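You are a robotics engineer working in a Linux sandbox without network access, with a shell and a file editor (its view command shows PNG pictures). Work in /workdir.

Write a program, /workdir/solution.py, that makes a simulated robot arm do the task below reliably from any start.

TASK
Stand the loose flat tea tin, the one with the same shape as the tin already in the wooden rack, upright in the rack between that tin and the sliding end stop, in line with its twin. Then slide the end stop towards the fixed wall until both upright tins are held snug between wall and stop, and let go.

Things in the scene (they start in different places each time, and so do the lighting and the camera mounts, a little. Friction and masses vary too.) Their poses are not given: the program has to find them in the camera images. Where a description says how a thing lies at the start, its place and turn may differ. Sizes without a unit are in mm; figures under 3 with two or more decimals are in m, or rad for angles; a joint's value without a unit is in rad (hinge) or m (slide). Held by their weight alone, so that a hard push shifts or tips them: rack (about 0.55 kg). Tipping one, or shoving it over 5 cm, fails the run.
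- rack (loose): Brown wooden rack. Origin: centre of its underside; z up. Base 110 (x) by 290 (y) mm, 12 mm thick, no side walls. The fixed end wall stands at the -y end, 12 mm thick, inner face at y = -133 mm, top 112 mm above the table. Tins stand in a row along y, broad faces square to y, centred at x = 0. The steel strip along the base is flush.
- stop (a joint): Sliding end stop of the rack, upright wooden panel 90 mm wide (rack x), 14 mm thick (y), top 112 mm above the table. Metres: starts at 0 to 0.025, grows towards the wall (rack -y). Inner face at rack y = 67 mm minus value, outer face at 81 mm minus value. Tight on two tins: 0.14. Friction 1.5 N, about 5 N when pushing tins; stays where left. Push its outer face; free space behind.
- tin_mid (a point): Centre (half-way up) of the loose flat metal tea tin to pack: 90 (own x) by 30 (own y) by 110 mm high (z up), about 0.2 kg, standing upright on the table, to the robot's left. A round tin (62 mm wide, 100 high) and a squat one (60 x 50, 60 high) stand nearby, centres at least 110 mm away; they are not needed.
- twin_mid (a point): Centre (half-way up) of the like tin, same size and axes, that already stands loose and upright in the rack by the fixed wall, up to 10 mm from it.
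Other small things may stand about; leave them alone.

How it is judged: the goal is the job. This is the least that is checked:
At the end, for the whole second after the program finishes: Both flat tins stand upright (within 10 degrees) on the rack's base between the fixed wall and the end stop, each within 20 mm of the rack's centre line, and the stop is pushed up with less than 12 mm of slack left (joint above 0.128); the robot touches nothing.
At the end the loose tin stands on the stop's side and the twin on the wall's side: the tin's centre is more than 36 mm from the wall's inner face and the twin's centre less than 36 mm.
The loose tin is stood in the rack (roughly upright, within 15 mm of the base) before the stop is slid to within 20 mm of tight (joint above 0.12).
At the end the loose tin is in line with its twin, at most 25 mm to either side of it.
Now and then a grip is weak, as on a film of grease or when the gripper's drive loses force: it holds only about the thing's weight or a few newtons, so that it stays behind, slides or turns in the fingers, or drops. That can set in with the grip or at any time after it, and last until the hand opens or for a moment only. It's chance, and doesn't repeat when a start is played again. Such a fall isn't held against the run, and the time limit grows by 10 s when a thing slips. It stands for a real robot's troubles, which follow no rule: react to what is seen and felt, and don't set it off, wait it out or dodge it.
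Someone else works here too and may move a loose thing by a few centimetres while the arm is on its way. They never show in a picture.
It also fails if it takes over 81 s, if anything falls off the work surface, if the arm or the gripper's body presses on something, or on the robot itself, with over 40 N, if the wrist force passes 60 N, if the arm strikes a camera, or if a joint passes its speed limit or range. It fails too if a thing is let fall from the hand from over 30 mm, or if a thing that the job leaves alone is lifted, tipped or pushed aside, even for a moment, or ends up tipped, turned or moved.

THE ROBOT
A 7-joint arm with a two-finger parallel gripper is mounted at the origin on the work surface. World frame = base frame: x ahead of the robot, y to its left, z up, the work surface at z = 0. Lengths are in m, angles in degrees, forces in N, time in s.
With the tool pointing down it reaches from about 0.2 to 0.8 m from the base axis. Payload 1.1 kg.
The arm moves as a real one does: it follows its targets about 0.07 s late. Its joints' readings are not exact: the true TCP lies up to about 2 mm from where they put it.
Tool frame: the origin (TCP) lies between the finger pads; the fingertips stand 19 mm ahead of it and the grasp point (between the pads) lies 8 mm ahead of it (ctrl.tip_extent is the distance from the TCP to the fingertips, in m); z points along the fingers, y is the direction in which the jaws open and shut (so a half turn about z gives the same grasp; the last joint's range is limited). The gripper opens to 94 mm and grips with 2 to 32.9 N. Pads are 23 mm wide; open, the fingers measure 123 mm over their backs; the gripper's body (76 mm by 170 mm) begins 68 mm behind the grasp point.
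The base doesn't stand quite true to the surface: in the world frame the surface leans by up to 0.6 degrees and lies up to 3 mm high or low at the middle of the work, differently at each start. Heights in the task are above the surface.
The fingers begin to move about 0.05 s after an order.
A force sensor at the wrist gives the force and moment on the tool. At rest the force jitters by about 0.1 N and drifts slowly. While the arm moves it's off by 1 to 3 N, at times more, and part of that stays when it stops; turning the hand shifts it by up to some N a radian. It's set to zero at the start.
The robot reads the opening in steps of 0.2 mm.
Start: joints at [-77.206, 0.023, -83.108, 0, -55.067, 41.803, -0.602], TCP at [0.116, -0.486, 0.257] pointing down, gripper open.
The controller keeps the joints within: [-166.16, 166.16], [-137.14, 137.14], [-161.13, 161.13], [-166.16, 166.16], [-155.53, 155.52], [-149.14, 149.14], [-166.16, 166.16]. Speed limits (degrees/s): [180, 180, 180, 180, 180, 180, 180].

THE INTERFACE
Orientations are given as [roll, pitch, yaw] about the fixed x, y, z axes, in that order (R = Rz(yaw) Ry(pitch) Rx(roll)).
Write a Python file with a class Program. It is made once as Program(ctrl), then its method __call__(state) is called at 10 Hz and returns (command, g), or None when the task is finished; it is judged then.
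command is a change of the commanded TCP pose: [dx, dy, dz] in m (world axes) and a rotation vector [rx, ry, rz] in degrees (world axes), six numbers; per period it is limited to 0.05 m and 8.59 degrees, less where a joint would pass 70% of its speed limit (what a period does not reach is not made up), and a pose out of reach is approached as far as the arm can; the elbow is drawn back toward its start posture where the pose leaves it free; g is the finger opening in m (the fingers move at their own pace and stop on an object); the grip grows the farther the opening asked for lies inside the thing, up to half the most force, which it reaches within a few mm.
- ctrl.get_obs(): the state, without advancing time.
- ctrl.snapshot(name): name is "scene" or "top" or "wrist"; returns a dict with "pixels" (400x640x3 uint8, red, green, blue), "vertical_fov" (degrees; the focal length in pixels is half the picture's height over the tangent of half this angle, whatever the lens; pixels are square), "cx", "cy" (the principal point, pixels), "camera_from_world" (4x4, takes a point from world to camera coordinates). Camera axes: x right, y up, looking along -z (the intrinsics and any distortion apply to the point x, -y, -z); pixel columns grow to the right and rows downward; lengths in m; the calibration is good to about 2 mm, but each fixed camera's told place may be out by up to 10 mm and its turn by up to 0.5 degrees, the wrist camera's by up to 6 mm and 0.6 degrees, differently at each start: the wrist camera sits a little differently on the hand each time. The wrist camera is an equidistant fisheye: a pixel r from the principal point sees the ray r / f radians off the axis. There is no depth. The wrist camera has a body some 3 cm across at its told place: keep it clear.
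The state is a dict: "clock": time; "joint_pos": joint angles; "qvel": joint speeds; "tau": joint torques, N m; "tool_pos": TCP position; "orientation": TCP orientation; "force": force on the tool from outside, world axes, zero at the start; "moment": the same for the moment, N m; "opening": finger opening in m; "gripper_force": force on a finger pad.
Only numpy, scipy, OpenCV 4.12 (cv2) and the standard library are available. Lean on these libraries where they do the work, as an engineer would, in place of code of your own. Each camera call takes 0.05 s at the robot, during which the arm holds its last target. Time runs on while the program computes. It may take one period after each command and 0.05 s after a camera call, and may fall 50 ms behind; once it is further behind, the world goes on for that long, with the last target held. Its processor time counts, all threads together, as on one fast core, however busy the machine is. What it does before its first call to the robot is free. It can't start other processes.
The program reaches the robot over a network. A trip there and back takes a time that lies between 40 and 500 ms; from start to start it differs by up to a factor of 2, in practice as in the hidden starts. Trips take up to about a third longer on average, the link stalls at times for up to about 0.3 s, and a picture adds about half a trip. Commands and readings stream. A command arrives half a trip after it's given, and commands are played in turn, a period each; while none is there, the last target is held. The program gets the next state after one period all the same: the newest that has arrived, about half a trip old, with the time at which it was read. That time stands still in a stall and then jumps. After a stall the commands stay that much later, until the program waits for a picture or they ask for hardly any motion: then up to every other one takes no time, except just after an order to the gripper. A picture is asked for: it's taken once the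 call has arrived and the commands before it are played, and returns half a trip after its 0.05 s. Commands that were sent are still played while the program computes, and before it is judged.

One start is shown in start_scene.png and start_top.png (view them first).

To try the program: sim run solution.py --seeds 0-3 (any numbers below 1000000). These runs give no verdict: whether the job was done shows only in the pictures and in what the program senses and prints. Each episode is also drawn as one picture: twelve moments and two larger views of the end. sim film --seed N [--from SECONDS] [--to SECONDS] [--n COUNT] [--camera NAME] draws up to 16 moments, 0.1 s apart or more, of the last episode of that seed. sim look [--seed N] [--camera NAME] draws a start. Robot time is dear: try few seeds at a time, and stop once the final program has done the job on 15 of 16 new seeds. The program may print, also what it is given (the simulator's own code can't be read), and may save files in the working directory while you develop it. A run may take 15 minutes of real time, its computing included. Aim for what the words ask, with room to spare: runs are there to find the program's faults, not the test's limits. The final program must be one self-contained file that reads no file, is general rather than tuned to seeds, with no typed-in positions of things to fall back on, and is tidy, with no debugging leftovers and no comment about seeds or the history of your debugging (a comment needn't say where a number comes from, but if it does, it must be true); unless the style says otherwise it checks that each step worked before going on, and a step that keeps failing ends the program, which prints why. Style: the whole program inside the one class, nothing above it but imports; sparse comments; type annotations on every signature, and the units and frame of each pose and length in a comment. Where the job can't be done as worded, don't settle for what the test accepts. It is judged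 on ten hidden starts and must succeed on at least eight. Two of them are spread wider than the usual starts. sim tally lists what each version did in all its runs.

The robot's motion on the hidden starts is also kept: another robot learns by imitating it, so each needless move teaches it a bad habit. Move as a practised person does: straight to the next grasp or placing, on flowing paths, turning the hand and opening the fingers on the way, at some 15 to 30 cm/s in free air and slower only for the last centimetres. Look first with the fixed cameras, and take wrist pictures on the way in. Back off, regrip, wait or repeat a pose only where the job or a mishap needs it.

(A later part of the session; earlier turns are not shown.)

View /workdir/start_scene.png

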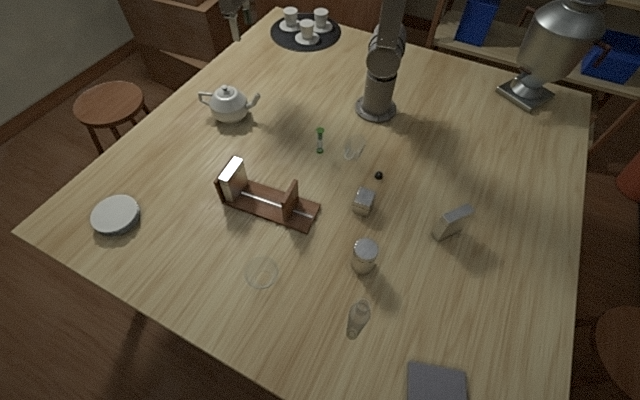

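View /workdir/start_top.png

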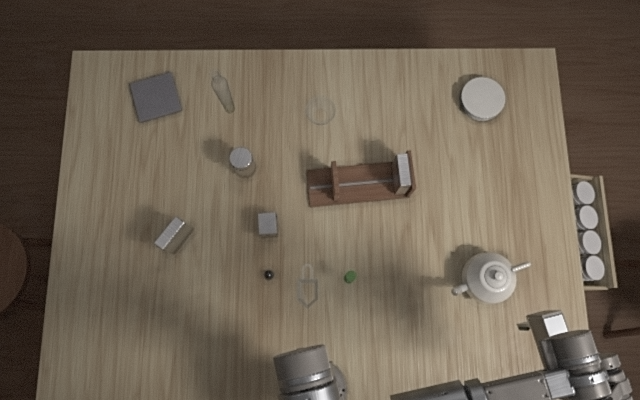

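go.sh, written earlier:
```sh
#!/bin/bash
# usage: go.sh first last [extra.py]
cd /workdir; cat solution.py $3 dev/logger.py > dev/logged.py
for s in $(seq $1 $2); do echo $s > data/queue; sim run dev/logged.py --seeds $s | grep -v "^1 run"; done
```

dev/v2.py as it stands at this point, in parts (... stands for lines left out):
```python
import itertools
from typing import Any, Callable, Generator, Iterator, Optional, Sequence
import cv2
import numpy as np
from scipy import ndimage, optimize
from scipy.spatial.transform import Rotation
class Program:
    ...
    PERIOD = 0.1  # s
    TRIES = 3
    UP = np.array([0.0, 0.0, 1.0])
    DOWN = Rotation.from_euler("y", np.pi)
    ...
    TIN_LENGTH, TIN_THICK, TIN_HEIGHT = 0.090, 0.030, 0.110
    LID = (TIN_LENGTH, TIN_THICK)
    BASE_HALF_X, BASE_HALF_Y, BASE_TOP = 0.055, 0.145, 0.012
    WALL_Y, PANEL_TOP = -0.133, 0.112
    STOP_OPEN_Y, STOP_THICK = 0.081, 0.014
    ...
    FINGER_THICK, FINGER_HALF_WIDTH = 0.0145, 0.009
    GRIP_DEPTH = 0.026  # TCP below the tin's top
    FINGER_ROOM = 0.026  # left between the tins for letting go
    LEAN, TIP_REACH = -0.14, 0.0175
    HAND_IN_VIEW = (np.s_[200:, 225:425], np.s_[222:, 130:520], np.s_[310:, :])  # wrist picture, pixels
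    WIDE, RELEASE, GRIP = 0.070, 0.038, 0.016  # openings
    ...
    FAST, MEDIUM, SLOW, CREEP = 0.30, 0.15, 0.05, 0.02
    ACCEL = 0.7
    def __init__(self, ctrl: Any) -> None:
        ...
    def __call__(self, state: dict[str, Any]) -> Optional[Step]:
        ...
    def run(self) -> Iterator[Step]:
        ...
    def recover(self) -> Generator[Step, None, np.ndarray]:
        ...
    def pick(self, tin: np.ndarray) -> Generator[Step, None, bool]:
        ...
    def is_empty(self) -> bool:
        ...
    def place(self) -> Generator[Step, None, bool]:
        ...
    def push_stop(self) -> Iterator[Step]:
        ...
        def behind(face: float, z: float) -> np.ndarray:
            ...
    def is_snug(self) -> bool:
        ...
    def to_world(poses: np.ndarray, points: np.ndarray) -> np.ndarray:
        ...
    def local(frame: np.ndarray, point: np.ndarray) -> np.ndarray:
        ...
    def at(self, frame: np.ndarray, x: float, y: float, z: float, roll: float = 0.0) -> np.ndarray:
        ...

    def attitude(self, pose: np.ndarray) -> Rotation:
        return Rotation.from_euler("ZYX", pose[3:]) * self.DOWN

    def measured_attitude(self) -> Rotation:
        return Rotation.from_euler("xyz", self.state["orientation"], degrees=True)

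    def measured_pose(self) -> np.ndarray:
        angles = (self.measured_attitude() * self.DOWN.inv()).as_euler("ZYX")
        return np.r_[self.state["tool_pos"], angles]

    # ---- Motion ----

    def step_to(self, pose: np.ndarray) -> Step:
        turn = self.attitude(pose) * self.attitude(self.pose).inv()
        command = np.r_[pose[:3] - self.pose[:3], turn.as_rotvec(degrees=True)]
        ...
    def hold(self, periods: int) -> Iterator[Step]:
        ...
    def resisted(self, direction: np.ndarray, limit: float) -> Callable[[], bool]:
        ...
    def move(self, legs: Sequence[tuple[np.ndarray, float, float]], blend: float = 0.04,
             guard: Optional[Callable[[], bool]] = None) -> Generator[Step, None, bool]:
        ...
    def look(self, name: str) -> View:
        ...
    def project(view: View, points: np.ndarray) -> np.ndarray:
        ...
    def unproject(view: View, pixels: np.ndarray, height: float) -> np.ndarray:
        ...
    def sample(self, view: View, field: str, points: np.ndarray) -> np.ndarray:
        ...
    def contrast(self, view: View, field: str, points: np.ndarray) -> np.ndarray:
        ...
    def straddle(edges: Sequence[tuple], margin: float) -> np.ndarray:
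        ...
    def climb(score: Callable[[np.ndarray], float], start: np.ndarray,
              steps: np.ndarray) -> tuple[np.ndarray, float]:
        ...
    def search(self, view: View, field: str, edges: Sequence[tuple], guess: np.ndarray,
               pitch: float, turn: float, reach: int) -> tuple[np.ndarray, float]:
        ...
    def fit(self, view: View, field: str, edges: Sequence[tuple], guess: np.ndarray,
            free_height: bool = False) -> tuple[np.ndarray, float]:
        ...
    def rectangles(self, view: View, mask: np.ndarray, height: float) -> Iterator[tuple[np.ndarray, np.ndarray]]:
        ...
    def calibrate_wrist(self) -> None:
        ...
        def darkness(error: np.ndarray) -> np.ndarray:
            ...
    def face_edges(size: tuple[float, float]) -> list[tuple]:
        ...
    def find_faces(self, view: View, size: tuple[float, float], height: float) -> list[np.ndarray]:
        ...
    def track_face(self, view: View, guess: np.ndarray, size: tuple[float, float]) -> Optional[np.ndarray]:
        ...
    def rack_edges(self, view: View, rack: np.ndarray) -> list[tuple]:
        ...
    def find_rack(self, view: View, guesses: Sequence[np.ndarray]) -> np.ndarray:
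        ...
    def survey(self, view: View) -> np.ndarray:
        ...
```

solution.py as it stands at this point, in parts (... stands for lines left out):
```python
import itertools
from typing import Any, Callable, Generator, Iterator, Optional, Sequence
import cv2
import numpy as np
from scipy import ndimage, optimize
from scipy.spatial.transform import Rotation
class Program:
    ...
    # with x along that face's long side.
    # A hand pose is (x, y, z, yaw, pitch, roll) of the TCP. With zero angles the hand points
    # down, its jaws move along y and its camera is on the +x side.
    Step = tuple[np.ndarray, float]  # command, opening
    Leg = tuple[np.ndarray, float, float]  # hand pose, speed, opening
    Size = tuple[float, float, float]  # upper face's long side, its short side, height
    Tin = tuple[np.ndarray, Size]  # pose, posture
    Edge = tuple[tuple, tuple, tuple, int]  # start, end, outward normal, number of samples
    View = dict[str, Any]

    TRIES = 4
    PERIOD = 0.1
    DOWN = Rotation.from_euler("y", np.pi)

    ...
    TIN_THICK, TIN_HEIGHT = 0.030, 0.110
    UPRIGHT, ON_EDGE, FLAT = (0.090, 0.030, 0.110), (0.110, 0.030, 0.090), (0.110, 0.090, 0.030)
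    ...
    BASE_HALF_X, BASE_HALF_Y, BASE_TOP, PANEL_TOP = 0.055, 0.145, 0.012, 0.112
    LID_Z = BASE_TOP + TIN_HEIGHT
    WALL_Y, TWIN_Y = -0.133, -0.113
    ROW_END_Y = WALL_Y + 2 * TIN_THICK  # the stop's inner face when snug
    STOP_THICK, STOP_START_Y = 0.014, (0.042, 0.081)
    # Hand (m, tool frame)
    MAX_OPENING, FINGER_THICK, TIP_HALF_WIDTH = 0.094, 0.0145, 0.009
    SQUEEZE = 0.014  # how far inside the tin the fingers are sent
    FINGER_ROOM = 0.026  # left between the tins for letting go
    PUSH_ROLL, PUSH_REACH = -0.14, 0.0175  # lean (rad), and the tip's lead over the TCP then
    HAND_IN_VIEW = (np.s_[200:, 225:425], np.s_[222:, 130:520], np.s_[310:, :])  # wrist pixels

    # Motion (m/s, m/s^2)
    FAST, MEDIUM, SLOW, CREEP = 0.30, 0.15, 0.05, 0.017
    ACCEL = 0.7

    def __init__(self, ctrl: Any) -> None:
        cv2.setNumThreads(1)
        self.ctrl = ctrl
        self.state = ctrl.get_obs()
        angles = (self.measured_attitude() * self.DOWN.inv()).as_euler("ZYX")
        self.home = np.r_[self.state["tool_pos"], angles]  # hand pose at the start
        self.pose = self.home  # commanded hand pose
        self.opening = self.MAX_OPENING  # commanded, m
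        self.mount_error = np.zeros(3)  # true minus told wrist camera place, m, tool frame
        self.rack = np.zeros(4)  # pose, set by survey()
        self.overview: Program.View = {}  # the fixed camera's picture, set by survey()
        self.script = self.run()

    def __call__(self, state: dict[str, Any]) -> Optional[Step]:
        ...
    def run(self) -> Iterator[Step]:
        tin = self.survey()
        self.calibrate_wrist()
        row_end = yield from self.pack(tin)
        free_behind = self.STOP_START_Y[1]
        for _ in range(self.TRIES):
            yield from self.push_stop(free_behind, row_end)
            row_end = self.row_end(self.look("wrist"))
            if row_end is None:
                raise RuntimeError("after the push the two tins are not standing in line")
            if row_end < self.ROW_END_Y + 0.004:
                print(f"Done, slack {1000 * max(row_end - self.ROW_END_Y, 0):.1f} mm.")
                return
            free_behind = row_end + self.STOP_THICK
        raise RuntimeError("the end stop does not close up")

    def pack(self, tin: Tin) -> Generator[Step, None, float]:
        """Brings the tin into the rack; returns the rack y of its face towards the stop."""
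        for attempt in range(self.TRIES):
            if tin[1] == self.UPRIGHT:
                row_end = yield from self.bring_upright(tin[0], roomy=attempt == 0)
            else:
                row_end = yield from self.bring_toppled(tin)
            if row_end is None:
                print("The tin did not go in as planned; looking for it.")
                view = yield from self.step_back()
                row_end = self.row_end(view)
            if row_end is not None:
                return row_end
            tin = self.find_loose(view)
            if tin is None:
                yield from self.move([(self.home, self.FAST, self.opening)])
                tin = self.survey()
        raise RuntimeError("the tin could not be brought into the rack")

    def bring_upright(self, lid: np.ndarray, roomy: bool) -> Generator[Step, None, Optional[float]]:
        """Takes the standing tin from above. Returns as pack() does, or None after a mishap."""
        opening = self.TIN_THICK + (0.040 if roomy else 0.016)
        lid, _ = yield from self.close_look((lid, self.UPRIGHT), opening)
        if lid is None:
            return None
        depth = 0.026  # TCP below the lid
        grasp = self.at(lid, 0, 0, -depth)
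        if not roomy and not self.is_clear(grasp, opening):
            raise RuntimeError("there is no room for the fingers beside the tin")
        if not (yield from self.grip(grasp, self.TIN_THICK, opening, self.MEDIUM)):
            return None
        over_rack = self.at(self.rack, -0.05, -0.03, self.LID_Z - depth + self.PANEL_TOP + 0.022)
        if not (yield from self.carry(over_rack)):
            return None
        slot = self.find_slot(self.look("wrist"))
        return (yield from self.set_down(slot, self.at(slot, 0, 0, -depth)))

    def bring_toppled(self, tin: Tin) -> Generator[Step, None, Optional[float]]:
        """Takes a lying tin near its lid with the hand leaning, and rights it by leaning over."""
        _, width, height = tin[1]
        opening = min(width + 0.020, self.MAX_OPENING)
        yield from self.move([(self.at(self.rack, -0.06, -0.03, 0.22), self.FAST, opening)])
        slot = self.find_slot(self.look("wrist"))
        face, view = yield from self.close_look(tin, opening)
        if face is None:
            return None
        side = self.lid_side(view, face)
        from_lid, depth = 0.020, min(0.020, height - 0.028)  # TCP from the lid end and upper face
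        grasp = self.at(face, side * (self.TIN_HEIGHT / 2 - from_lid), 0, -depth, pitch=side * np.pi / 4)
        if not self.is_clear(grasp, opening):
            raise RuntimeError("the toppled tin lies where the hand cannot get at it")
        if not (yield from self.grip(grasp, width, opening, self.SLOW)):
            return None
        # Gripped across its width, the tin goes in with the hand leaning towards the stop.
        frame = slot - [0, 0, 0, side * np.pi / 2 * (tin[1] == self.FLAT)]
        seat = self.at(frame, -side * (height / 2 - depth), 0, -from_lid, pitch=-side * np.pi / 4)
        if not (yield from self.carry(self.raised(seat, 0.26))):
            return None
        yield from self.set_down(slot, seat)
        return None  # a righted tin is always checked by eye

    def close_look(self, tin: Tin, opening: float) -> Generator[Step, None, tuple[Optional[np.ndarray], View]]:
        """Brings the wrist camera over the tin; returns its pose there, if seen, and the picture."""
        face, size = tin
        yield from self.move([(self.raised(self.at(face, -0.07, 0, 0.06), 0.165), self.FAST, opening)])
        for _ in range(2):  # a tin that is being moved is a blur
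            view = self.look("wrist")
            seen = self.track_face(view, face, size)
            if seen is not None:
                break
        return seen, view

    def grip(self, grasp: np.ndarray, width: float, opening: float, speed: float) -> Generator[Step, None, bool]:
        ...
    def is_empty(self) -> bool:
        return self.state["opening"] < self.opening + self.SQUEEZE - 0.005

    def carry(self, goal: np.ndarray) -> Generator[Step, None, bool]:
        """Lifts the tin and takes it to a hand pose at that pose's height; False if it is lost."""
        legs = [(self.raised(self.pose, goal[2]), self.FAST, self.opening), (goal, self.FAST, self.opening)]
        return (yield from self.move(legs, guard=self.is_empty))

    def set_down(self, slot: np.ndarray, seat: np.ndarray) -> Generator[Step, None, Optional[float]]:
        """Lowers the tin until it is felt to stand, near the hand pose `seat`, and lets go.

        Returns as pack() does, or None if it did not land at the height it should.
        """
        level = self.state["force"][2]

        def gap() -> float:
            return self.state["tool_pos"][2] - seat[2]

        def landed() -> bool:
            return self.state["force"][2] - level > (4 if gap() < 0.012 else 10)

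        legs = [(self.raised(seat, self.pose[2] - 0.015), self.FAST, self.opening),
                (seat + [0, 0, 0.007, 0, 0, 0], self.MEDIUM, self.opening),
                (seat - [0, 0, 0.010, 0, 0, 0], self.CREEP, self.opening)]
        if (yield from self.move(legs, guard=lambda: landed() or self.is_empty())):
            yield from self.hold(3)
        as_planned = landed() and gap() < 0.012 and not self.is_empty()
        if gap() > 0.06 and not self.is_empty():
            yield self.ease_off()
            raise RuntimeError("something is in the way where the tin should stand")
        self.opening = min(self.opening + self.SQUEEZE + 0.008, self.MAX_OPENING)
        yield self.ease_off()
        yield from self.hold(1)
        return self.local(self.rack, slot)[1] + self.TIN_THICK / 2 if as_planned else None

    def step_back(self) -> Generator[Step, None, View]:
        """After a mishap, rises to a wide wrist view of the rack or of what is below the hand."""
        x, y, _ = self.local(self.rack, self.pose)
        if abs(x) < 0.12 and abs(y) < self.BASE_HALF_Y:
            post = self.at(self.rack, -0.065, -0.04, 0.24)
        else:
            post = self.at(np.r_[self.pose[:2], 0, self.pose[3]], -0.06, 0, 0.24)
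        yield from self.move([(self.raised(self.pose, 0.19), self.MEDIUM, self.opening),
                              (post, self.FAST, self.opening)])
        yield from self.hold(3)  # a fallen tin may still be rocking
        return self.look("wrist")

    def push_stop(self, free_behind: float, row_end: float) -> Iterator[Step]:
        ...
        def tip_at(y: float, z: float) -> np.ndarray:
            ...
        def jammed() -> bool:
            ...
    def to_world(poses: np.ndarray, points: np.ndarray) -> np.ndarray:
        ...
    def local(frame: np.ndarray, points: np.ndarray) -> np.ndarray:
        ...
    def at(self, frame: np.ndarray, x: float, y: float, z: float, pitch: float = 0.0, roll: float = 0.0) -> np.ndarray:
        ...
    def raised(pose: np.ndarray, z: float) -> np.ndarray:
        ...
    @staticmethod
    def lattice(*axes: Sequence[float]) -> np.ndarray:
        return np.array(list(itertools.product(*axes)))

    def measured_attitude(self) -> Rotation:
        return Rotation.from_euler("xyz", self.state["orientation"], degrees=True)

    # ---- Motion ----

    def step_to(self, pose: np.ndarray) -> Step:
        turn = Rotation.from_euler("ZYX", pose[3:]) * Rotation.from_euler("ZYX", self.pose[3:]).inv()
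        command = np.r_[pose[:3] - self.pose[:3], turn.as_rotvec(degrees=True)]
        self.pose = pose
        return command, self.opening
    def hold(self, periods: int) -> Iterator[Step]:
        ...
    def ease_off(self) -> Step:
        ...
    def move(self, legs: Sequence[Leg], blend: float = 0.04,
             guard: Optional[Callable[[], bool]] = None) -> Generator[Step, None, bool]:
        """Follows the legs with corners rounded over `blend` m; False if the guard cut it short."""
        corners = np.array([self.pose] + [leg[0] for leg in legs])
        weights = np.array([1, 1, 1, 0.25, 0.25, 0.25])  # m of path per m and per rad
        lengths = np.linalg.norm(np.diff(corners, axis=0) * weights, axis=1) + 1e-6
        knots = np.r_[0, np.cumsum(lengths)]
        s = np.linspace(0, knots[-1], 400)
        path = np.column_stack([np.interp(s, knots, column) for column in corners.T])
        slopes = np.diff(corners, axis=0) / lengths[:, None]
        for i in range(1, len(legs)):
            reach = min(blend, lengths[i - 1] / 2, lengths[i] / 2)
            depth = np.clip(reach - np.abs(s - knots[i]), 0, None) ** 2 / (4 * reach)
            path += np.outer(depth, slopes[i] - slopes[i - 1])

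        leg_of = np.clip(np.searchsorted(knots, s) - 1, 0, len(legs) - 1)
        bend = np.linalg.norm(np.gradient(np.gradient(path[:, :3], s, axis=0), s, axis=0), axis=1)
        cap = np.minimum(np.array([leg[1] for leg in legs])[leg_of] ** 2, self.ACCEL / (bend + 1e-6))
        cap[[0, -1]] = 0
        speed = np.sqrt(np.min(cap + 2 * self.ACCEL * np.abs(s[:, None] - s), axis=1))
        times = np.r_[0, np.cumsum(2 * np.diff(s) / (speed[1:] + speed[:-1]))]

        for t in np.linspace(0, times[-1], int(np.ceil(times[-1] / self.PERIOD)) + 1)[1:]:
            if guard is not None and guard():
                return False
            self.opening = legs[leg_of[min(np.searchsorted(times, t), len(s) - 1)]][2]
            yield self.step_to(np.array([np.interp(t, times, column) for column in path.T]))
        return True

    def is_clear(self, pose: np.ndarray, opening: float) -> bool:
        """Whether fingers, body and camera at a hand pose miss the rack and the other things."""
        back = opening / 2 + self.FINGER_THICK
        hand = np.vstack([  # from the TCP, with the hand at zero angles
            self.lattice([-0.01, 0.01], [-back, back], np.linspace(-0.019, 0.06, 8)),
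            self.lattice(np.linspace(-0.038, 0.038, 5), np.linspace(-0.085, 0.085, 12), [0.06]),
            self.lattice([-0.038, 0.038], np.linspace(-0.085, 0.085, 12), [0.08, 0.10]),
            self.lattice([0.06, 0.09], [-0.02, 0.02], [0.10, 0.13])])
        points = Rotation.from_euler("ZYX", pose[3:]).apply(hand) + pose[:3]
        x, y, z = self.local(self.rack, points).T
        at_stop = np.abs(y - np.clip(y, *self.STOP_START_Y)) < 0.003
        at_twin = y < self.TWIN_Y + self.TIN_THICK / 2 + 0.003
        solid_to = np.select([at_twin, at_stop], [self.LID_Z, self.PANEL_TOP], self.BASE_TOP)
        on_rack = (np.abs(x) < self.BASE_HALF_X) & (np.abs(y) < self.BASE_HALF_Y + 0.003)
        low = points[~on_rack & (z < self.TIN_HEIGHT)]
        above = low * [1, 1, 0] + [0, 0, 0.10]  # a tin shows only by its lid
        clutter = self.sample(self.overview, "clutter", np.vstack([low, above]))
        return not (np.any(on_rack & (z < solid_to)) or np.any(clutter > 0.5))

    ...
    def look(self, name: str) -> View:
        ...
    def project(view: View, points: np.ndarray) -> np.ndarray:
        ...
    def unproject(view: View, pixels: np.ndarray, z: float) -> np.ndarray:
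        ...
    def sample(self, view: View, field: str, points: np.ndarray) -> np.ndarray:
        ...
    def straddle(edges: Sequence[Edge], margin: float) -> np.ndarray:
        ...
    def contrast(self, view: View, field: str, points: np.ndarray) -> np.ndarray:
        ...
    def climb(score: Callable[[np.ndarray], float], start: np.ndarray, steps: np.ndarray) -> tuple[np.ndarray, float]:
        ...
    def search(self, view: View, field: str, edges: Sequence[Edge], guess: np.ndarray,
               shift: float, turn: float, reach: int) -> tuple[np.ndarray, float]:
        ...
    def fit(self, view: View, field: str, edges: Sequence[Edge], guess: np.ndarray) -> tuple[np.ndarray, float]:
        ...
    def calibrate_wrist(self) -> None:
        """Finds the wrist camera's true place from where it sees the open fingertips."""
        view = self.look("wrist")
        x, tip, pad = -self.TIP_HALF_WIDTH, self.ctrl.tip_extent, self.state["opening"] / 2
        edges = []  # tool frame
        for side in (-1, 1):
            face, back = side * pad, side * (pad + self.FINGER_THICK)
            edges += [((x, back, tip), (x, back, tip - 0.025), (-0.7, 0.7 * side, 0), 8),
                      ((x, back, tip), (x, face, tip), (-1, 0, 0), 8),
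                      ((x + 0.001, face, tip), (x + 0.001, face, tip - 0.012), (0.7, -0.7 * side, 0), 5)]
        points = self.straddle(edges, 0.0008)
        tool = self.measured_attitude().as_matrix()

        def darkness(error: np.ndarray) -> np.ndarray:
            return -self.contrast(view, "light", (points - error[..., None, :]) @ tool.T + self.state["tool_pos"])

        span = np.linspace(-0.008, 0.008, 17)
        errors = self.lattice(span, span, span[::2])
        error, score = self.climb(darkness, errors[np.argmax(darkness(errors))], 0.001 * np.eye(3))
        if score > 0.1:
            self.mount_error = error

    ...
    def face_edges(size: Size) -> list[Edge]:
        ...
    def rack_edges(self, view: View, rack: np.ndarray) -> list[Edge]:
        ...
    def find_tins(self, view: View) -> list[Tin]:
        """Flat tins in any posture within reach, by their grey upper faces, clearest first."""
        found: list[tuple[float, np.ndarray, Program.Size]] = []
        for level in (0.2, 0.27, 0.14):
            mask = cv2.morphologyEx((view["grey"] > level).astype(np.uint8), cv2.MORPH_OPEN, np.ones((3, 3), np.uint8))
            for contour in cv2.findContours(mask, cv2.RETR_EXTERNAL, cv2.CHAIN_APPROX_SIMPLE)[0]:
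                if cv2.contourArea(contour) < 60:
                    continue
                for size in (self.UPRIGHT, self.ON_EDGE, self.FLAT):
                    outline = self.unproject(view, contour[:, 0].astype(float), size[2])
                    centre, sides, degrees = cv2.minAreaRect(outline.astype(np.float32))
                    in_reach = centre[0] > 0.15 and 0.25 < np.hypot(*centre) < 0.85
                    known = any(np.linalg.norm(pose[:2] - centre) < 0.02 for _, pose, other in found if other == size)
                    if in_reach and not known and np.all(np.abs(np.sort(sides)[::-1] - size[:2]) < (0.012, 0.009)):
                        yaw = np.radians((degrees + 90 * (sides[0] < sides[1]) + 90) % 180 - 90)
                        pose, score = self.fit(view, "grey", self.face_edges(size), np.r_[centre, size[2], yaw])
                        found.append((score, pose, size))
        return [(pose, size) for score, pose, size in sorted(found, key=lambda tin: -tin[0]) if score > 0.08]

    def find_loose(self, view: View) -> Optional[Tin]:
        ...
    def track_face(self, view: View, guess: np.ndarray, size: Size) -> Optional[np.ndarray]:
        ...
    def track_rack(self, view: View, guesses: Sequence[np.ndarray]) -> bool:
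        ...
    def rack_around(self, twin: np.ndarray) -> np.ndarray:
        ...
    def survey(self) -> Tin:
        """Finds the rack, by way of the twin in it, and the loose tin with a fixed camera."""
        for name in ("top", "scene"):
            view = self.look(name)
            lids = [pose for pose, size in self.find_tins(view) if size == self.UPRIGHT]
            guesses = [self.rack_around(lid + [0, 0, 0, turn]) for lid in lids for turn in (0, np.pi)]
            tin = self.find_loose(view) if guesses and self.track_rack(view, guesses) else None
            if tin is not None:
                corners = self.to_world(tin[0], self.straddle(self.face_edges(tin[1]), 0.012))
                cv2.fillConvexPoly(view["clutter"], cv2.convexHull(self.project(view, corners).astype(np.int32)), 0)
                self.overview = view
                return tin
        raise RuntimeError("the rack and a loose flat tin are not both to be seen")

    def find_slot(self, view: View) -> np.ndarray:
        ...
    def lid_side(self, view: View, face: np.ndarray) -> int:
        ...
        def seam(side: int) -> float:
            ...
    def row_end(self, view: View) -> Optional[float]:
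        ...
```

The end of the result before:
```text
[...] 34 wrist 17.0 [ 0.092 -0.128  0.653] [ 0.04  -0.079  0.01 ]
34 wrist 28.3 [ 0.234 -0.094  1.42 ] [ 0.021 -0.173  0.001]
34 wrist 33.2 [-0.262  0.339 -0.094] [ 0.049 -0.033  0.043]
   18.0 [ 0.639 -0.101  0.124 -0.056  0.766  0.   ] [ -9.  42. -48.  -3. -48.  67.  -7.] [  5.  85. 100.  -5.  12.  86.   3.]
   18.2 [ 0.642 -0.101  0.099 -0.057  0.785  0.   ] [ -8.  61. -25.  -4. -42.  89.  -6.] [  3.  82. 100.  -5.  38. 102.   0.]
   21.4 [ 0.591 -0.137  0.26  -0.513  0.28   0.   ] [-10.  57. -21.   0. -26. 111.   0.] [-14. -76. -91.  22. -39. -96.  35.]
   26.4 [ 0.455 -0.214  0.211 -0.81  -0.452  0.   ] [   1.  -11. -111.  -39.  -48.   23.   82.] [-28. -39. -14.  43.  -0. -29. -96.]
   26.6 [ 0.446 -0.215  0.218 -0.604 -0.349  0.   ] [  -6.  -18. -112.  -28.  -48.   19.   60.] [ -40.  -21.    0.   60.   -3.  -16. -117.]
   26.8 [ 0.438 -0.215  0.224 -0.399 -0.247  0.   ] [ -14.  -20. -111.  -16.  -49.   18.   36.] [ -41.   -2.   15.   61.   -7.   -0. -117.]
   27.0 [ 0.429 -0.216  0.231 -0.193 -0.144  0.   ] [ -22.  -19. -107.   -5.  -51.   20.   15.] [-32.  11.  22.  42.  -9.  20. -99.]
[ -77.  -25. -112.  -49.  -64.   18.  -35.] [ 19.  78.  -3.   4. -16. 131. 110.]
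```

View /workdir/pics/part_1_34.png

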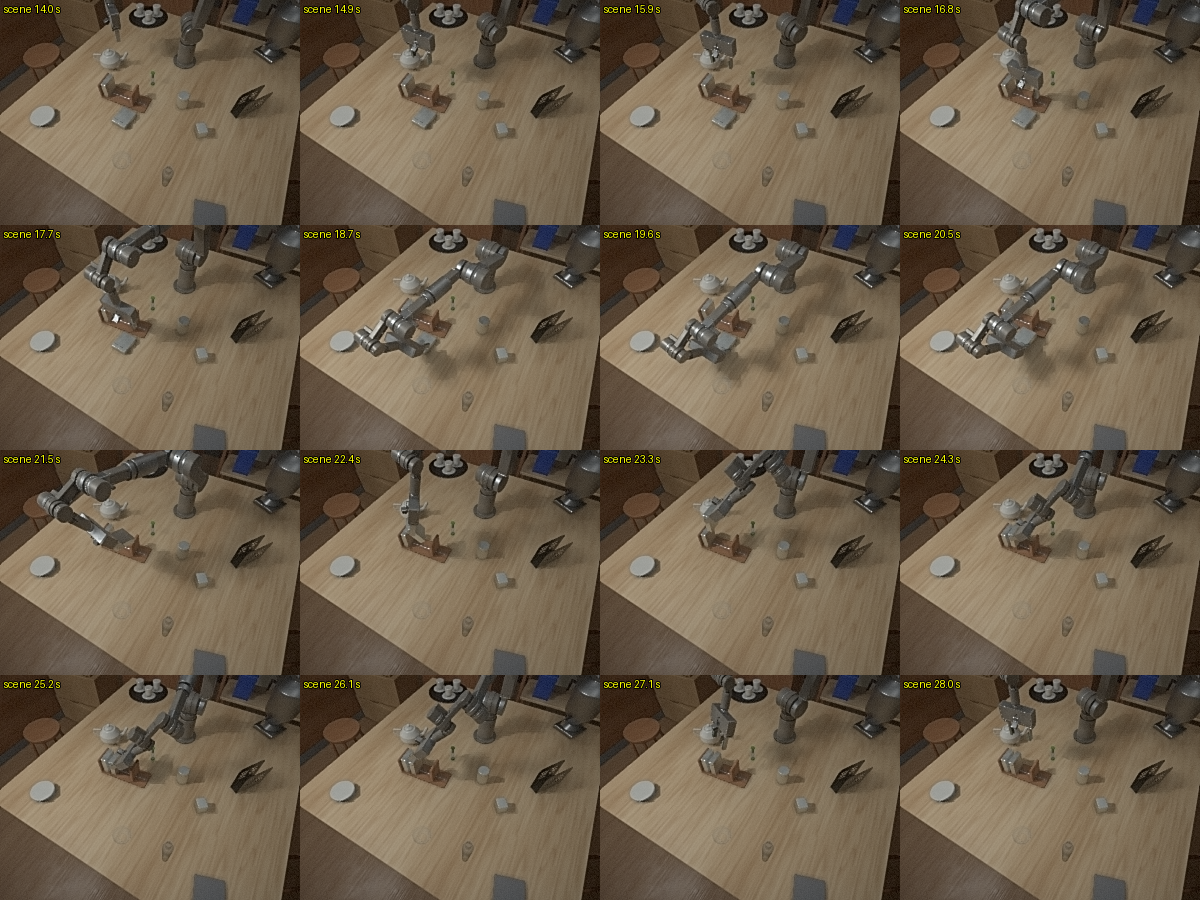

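```bash
cd /workdir; python3 - <<'E'
s=open('solution.py').read()
def rep(a,b):
    global s
    assert s.count(a)==1,(a,s.count(a)); s=s.replace(a,b)
rep('''        grasp = self.at(face, side * (self.TIN_HEIGHT / 2 - from_lid), 0, -depth, pitch=side * np.pi / 4)
        if not self.is_clear(grasp, opening):
            raise RuntimeError("the toppled tin lies where the hand cannot get at it")
        if not (yield from self.grip(grasp, width, opening, self.SLOW)):
            return None
        # Gripped across its width, the tin goes in with the hand leaning towards the stop.
        frame = slot - [0, 0, 0, side * np.pi / 2 * (tin[1] == self.FLAT)]
        seat = self.at(frame, -side * (height / 2 - depth), 0, -from_lid, pitch=-side * np.pi / 4)
        if not (yield from self.carry(self.raised(seat, 0.26))):
            return None
''','''        # Gripped across its width, the tin goes in with the hand leaning towards the stop.
        frame = slot - [0, 0, 0, side * np.pi / 2 * (tin[1] == self.FLAT)]
        for lean in np.radians([45, 30, 60]):
            grasp = self.at(face, side * (self.TIN_HEIGHT / 2 - from_lid), 0, -depth, pitch=side * lean)
            seat = self.at(frame, side * (depth - height / 2), 0, -from_lid, pitch=side * (lean - np.pi / 2))
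            over_rack = self.raised(seat, 0.25)
            if (self.is_clear(grasp, opening) and self.is_clear(seat, 0.0)
                    and self.in_reach(grasp) and self.in_reach(over_rack)):
                break
        else:
            raise RuntimeError("the toppled tin lies where the hand cannot right it")
        if not ((yield from self.grip(grasp, width, opening, self.SLOW)) and (yield from self.carry(over_rack))):
            return None
''')
rep('''        legs = [(self.raised(self.pose, goal[2]), self.FAST, self.opening), (goal, self.FAST, self.opening)]
''','''        lifted = np.r_[self.pose[:2], goal[2], self.pose[3], 0, 0]
        legs = [(lifted, self.FAST, self.opening), (goal, self.FAST, self.opening)]
''')
rep("[1, 1, 1, 0.25, 0.25, 0.25]","[1, 1, 1, 0.25, 0.45, 0.25]")
rep('''    def is_clear(self''','''    def in_reach(self, pose: np.ndarray) -> bool:
        wrist = pose[:3] + Rotation.from_euler("ZYX", pose[3:]).apply([0, 0, self.WRIST_TO_TCP])
        return bool(0.2 < np.linalg.norm(wrist - [0, 0, self.SHOULDER_Z]) < self.ARM_REACH)

    def is_clear(self''')
rep('''    # Motion (m/s''','''    # Arm (m)
    SHOULDER_Z, ARM_REACH, WRIST_TO_TCP = 0.253, 0.85, 0.279

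    # Motion (m/s''')
rep('''        angles = (self.measured_attitude() * self.DOWN.inv()).as_euler("ZYX")
        self.home = np.r_[self.state["tool_pos"], angles]  # hand''','''        self.home = self.measured_pose()  # hand''')
rep('''    # ---- Motion ----''','''    def measured_pose(self) -> np.ndarray:
        return np.r_[self.state["tool_pos"], (self.measured_attitude() * self.DOWN.inv()).as_euler("ZYX")]

    # ---- Motion ----''')
rep('''        return self.look("wrist")

''','''        view = self.look("wrist")
        self.pose = self.measured_pose()  # the arm does not make up for what it could not follow
        return view

''')
rep('''                print("The tin did not go in as planned; looking for it.")
''','')
rep('''            tin = self.find_loose(view)
''','''            print("The tin is not standing in the rack; looking for it.")
            tin = self.find_loose(view) or self.find_loose(self.look("top")) or self.find_loose(self.look("scene"))
''')
rep("in_reach = centre[0]","nearby = centre[0]"); rep("if in_reach and","if nearby and")
open('solution.py','w').write(s)
E
for p in "35 21" "36 25" "37 33" "38 11" "39 15" "40 19" "41 38" "42 42" "43 7" "44 14"; do set -- $p; echo $2 > data/when; dev/go.sh $1 $1 dev/drop.py | grep -v -E "drawn|printed"; done
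```

```text
seed 35: ran (14.23 s, 0.34 s of it while the program computed)
  peaks (forces smoothed over 0.04 s; joint_speed as a share of its limit): {'wrist_N': 3.01, 'joint_speed': 0.41}; upsets: ['tin was moved 22 mm at 3.4 s']
    The tin is not standing in the rack; looking for it.
    Stopped: the toppled tin lies where the hand cannot right it.
seed 36: ran (31.08 s, 0.06 s of it while the program computed)
  peaks (forces smoothed over 0.04 s; joint_speed as a share of its limit): {'wrist_N': 12.26, 'joint_speed': 0.31}
    The tin is not standing in the rack; looking for it.
    Done, slack 0.0 mm.
seed 37: stopped at 9.80 s: the force at the wrist passed 60 N (9.8 s, 0.06 s of it while the program computed)
  peaks (forces smoothed over 0.04 s; joint_speed as a share of its limit): {'wrist_N': 60.46, 'joint_speed': 0.32}
seed 38: ran (25.57 s, 0.38 s of it while the program computed)
  peaks (forces smoothed over 0.04 s; joint_speed as a share of its limit): {'wrist_N': 21.74, 'joint_speed': 0.26}; upsets: ['tin was moved 34 mm at 3.7 s']
    The tin is not standing in the rack; looking for it.
    Done, slack 0.0 mm.
seed 39: ran (24.45 s, 0.11 s of it while the program computed)
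  peaks (forces smoothed over 0.04 s; joint_speed as a share of its limit): {'wrist_N': 14.54, 'joint_speed': 0.33}
    The tin is not standing in the rack; looking for it.
    Done, slack 0.0 mm.
seed 40: ran (30.72 s, 0.1 s of it while the program computed)
  peaks (forces smoothed over 0.04 s; joint_speed as a share of its limit): {'wrist_N': 14.81, 'joint_speed': 0.33}
    The tin is not standing in the rack; looking for it.
    Done, slack 0.0 mm.
seed 41: ran (17.53 s, 0.16 s of it while the program computed)
  peaks (forces smoothed over 0.04 s; joint_speed as a share of its limit): {'wrist_N': 15.66, 'joint_speed': 0.31}; upsets: ['tin was moved 15 mm at 3.2 s']
    Done, slack 0.0 mm.
seed 42: ran (18.46 s, 0.26 s of it while the program computed)
  peaks (forces smoothed over 0.04 s; joint_speed as a share of its limit): {'wrist_N': 8.56, 'joint_speed': 0.26}
    Done, slack 0.0 mm.
seed 43: ran (16.17 s, 0.07 s of it while the program computed)
  peaks (forces smoothed over 0.04 s; joint_speed as a share of its limit): {'wrist_N': 3.24, 'joint_speed': 0.33}
    The tin is not standing in the rack; looking for it.
    Stopped: the toppled tin lies where the hand cannot right it.
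seed 44: ran (16.4 s)
  peaks (forces smoothed over 0.04 s; joint_speed as a share of its limit): {'wrist_N': 3.2, 'joint_speed': 0.3}
    The tin is not standing in the rack; looking for it.
    Stopped: the toppled tin lies where the hand cannot right it.
```

```bash
cd /workdir; sim film --seed 37 --from 8.7 --to 9.8 --n 12; python3 - <<'E'
import pickle,cv2,numpy as np
ims=[]
for k in (35,43,44):
    log,pics=pickle.load(open(f'/workdir/data/run_{k}.pkl','rb'))
    print([p[0] for p in pics],pics[-1][3])
    ims+=[np.hstack([pics[-2][1]['pixels'],pics[-1][1]['pixels']])]
cv2.imwrite('/workdir/pics/z.png',np.vstack(ims)[:,:,::-1])
E
ls pics/part*
```

View /workdir/pics/z.png

View /workdir/pics/part_2_37.png

```text
picture: /workdir/pics/part_2_37.png
['top', 'wrist', 'wrist', 'wrist', 'wrist', 'wrist'] [ 0.46569157 -0.1730385   0.165      -1.42288327  0.          0.        ]
['top', 'wrist', 'wrist', 'wrist', 'wrist', 'wrist'] [0.52775253 0.37535204 0.165      0.67275578 0.         0.        ]
['top', 'wrist', 'wrist', 'wrist', 'wrist', 'wrist'] [0.39723417 0.1131142  0.165      1.16069096 0.         0.        ]
pics/part_0_33.png
pics/part_1_34.png
pics/part_2_37.png
```

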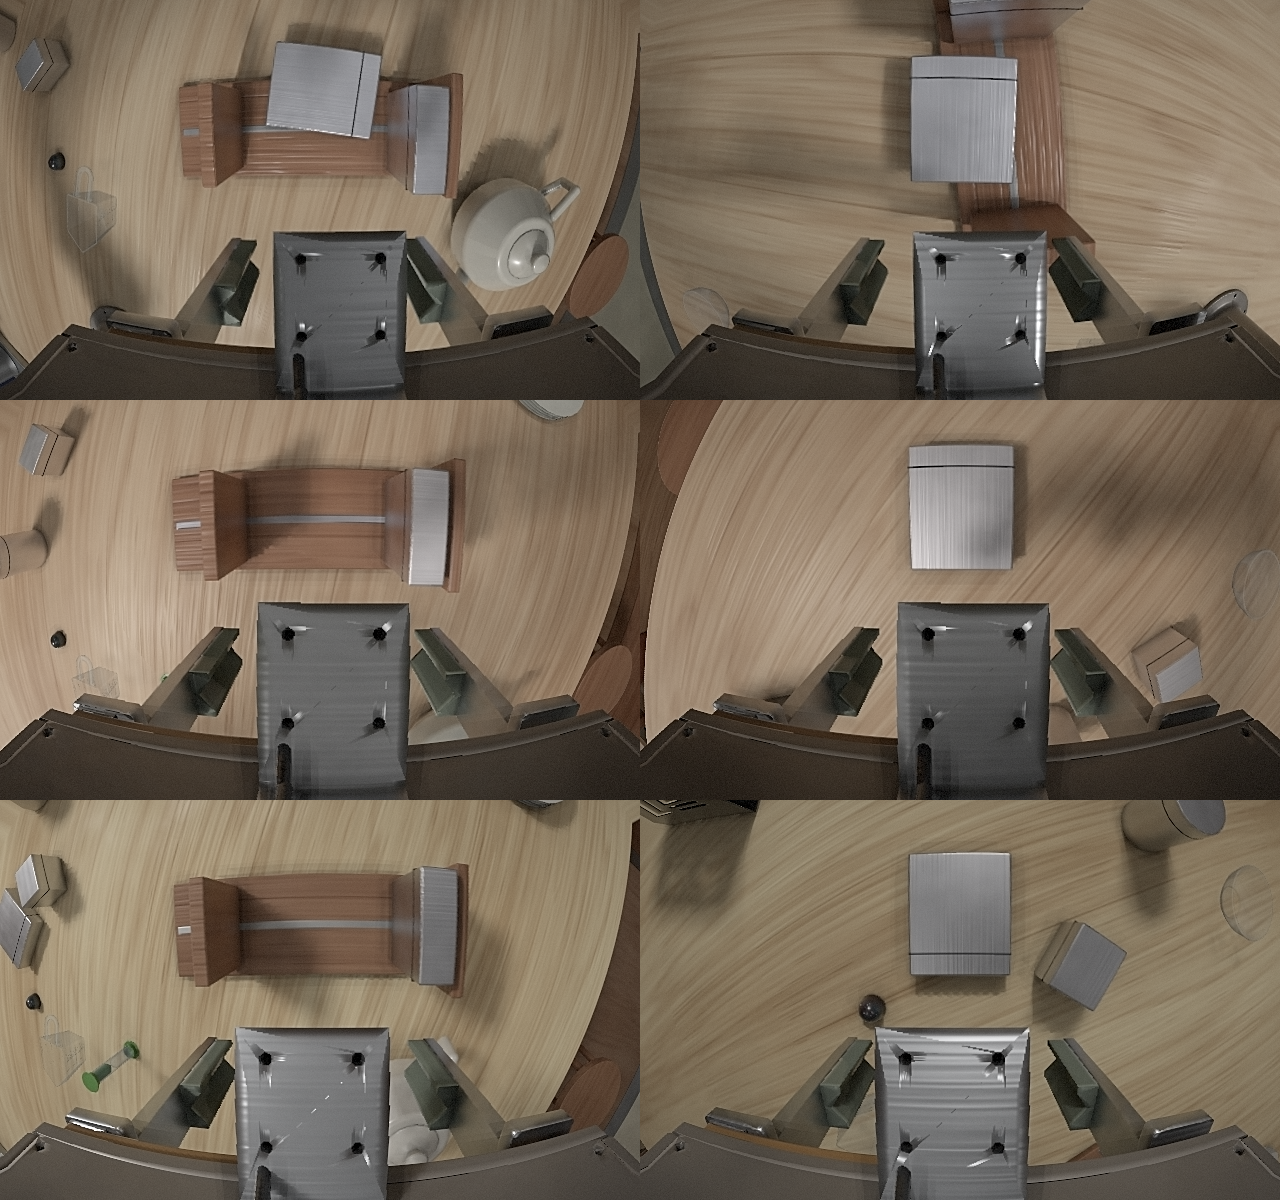

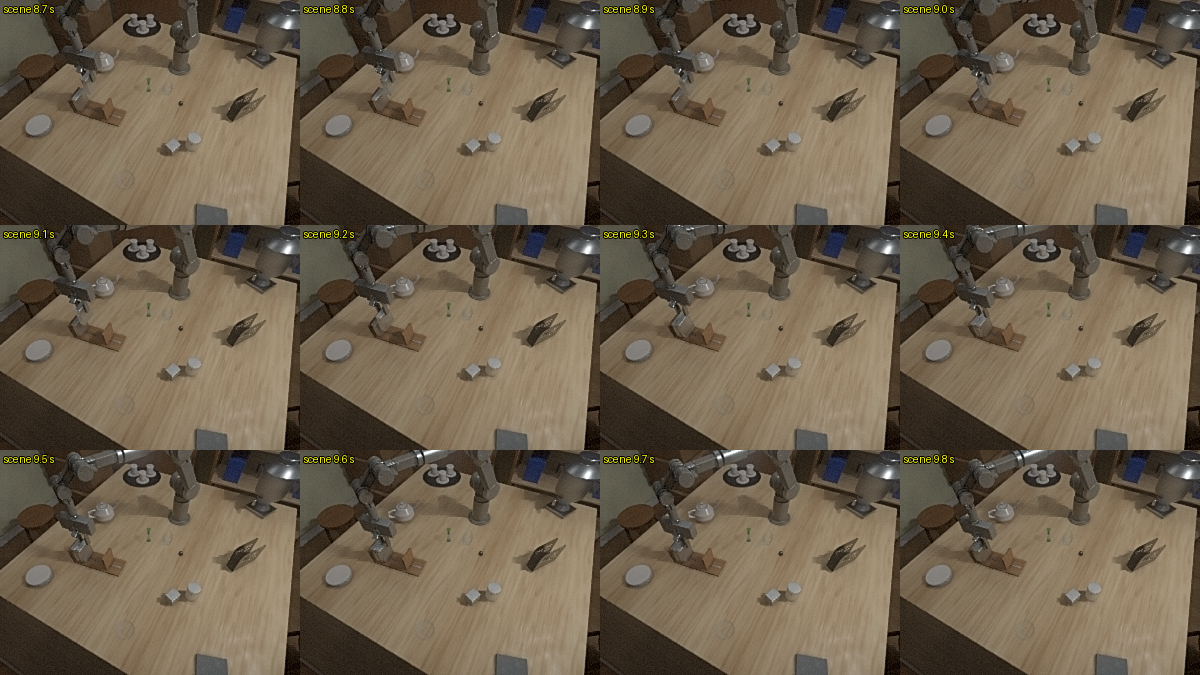

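```bash
cd /workdir; python3 - <<'E'
s=open('solution.py').read()
def rep(a,b):
    global s
    assert s.count(a)==1,(a,s.count(a)); s=s.replace(a,b)
a=s.index("    def bring_toppled"); b=s.index("    def close_look")
s=s[:a]+'''    def bring_toppled(self, tin: Tin) -> Iterator[Step]:
        """Rights a lying tin into the rack or, if it lies awkwardly, lays it where that can be done."""
        size = tin[1]
        opening = min(size[1] + 0.020, self.MAX_OPENING)
        yield from self.move([(self.at(self.rack, -0.06, -0.03, 0.22), self.FAST, opening)])
        slot = self.find_slot(self.look("wrist"))
        face, view = yield from self.close_look(tin, opening)
        if face is None:
            return
        side = self.lid_side(view, face)
        plan = self.plan_righting((face, size), side, slot, opening)
        plan = plan or self.plan_shifting((face, size), side, slot, opening)
        if plan is None:
            raise RuntimeError("the toppled tin lies where the hand cannot get at it")
        grasp, seat = plan
        if (yield from self.grip(grasp, size[1], opening, self.SLOW)):
            if (yield from self.carry(self.raised(seat, self.SWING_Z))):
                yield from self.set_down(seat)

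    def lying_depth(self, size: Size) -> float:
        """How far the TCP goes below a lying tin's upper face, keeping the tips off the table."""
        return min(0.020, size[2] - 0.028)

    def plan_righting(self, tin: Tin, side: int, slot: np.ndarray, opening: float) -> Optional[Plan]:
        """Takes the tin near its lid with the hand leaning, and stands it by leaning the other way."""
        face, size = tin
        from_lid, depth = 0.020, self.lying_depth(size)
        # Gripped across its width, the tin goes in with the hand leaning towards the stop.
        frame = slot - [0, 0, 0, side * np.pi / 2 * (size == self.FLAT)]
        for lean in np.radians([45, 30, 60]):
            grasp = self.at(face, side * (self.TIN_HEIGHT / 2 - from_lid), 0, -depth, pitch=side * lean)
            seat = self.at(frame, side * (depth - size[2] / 2), 0, -from_lid, pitch=side * (lean - np.pi / 2))
            if (self.in_reach(grasp) and self.in_reach(self.raised(seat, self.SWING_Z))
                    and self.hand_fits(grasp, opening) and self.hand_fits(seat, 0.0)):
                return grasp, seat
        return None

    def plan_shifting(self, tin: Tin, side: int, slot: np.ndarray, opening: float) -> Optional[Plan]:
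        """Takes the lying tin from above to a free place near where it first stood."""
        face, size = tin
        depth = self.lying_depth(size)
        grasp = self.at(face, 0, 0, -depth)
        if not self.hand_fits(grasp, opening):
            return None
        room = self.lattice(np.linspace(-0.08, 0.08, 9), np.linspace(-0.08, 0.08, 9), [-size[2]])
        shifts = np.linspace(-0.12, 0.12, 7)
        for dx, dy, yaw in sorted(self.lattice(shifts, shifts, [0, -0.8, 0.8, -1.5, 1.5]), key=lambda c: np.hypot(*c[:2])):
            place = np.r_[self.first_place + [dx, dy], size[2], yaw]
            if self.is_free(self.to_world(place, room)) and self.plan_righting((place, size), side, slot, opening + 0.02):
                return grasp, self.at(place, 0, 0, -depth)
        return None

'''+s[b:]
rep('''            if tin[1] == self.UPRIGHT:
''','''            row_end = None
            if tin[1] == self.UPRIGHT:
''')
rep("row_end = yield from self.bring_toppled(tin)","yield from self.bring_toppled(tin)")
rep('''        return (yield from self.set_down(slot, self.at(slot, 0, 0, -depth)))
''','''        if not (yield from self.set_down(self.at(slot, 0, 0, -depth))):
            return None
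        return self.local(self.rack, slot)[1] + self.TIN_THICK / 2
''')
rep('''    def set_down(self, slot: np.ndarray, seat: np.ndarray) -> Generator[Step, None, Optional[float]]:
        """Lowers the tin until it is felt to stand, near the hand pose `seat`, and lets go.

        Returns as pack() does, or None if it did not land at the height it should.
        """''','''    def set_down(self, seat: np.ndarray) -> Generator[Step, None, bool]:
        """Lowers the tin until it is felt to stand and lets go; True if that was at hand pose `seat`."""''')
rep("        return self.local(self.rack, slot)[1] + self.TIN_THICK / 2 if as_planned else None","        return as_planned")
s=s.replace("self.is_clear(","self.hand_fits(")
rep("def is_clear(","def hand_fits(")
rep('''        points = Rotation.from_euler("ZYX", pose[3:]).apply(hand) + pose[:3]
''','''        return self.is_free(Rotation.from_euler("ZYX", pose[3:]).apply(hand) + pose[:3])

    def is_free(self, points: np.ndarray) -> bool:
        """Whether world points lie clear of the rack and of what the fixed camera saw on the table."""
''')
rep("        low = points[~on_rack & (z < self.TIN_HEIGHT)]\n","""        low = points[~on_rack & (z < self.TIN_HEIGHT)] + (self.overview["rack"] - self.rack)[:3]\n""")
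rep("self.overview = view\n","""self.overview = view | {"rack": self.rack}\n""")
rep('''        tin = self.survey()
        self.calibrate''','''        tin = self.survey()
        self.first_place = tin[0][:2]
        self.calibrate''')
rep('''        self.script =''','''        self.first_place = np.zeros(2)  # (x, y) where the loose tin was first seen
        self.script =''')
rep("    Edge = tuple","    Plan = tuple[np.ndarray, np.ndarray]  # hand poses for gripping and for letting go\n    Edge = tuple")
rep("TRIES = 4","TRIES = 5")
rep("    ACCEL = 0.7\n","    ACCEL = 0.7\n    SWING_Z = 0.25  # TCP height (m) at which a tin can be turned over the rack\n")
open('solution.py','w').write(s)
E
for p in "35 21" "43 7" "44 14" "45 12" "46 18" "47 23"; do set -- $p; echo $2 > data/when; dev/go.sh $1 $1 dev/drop.py | grep -v -E "drawn|printed"; done
python3 - <<'E'
import pickle,glob,numpy as np
for k in range(0,24):
    try: log,_=pickle.load(open(f'/workdir/data/run_{k}.pkl','rb'))
    except Exception: continue
    f=[s['gripper_force'] for s,p,g in log if g==.016 and s['opening']<.0305 and s['tool_pos'][2]>.11]
    print(k,round(min(f),1) if f else None,end='; ')
E
```

```text
seed 35: ran (13.72 s)
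  peaks (forces smoothed over 0.04 s; joint_speed as a share of its limit): {'wrist_N': 3.01, 'joint_speed': 0.4}; upsets: ['tin was moved 22 mm at 3.2 s']
    The tin is not standing in the rack; looking for it.
    Stopped: the toppled tin lies where the hand cannot get at it.
seed 43: ran (49.38 s, 0.05 s of it while the program computed)
  peaks (forces smoothed over 0.04 s; joint_speed as a share of its limit): {'wrist_N': 31.38, 'joint_speed': 0.6}
    The tin is not standing in the rack; looking for it.
    The tin is not standing in the rack; looking for it.
    Done, slack 0.0 mm.
seed 44: ran (16.4 s, 0.22 s of it while the program computed)
  peaks (forces smoothed over 0.04 s; joint_speed as a share of its limit): {'wrist_N': 3.22, 'joint_speed': 0.3}
    The tin is not standing in the rack; looking for it.
    Stopped: the toppled tin lies where the hand cannot get at it.
seed 45: ran (36.34 s, 0.17 s of it while the program computed)
  peaks (forces smoothed over 0.04 s; joint_speed as a share of its limit): {'wrist_N': 18.74, 'joint_speed': 0.42}
    The tin is not standing in the rack; looking for it.
    The tin is not standing in the rack; looking for it.
    Done, slack 0.0 mm.
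seed 46: ran (10.03 s)
  peaks (forces smoothed over 0.04 s; joint_speed as a share of its limit): {'wrist_N': 3.74, 'joint_speed': 0.21}
    Stopped: the twin is not standing in the rack.
seed 47: ran (33.72 s, 0.06 s of it while the program computed)
  peaks (forces smoothed over 0.04 s; joint_speed as a share of its limit): {'wrist_N': 13.91, 'joint_speed': 0.45}
    The tin is not standing in the rack; looking for it.
    Done, slack 1.0 mm.
0 16.4; 1 16.1; 2 16.3; 3 16.4; 4 16.4; 5 16.2; 6 16.3; 7 16.4; 8 16.3; 9 16.4; 10 16.3; 11 16.4; 12 16.4; 13 16.4; 14 16.3; 15 11.3; 16 16.4; 17 16.3; 18 16.4; 19 16.4; 20 16.4; 21 16.4; 22 16.4;
```

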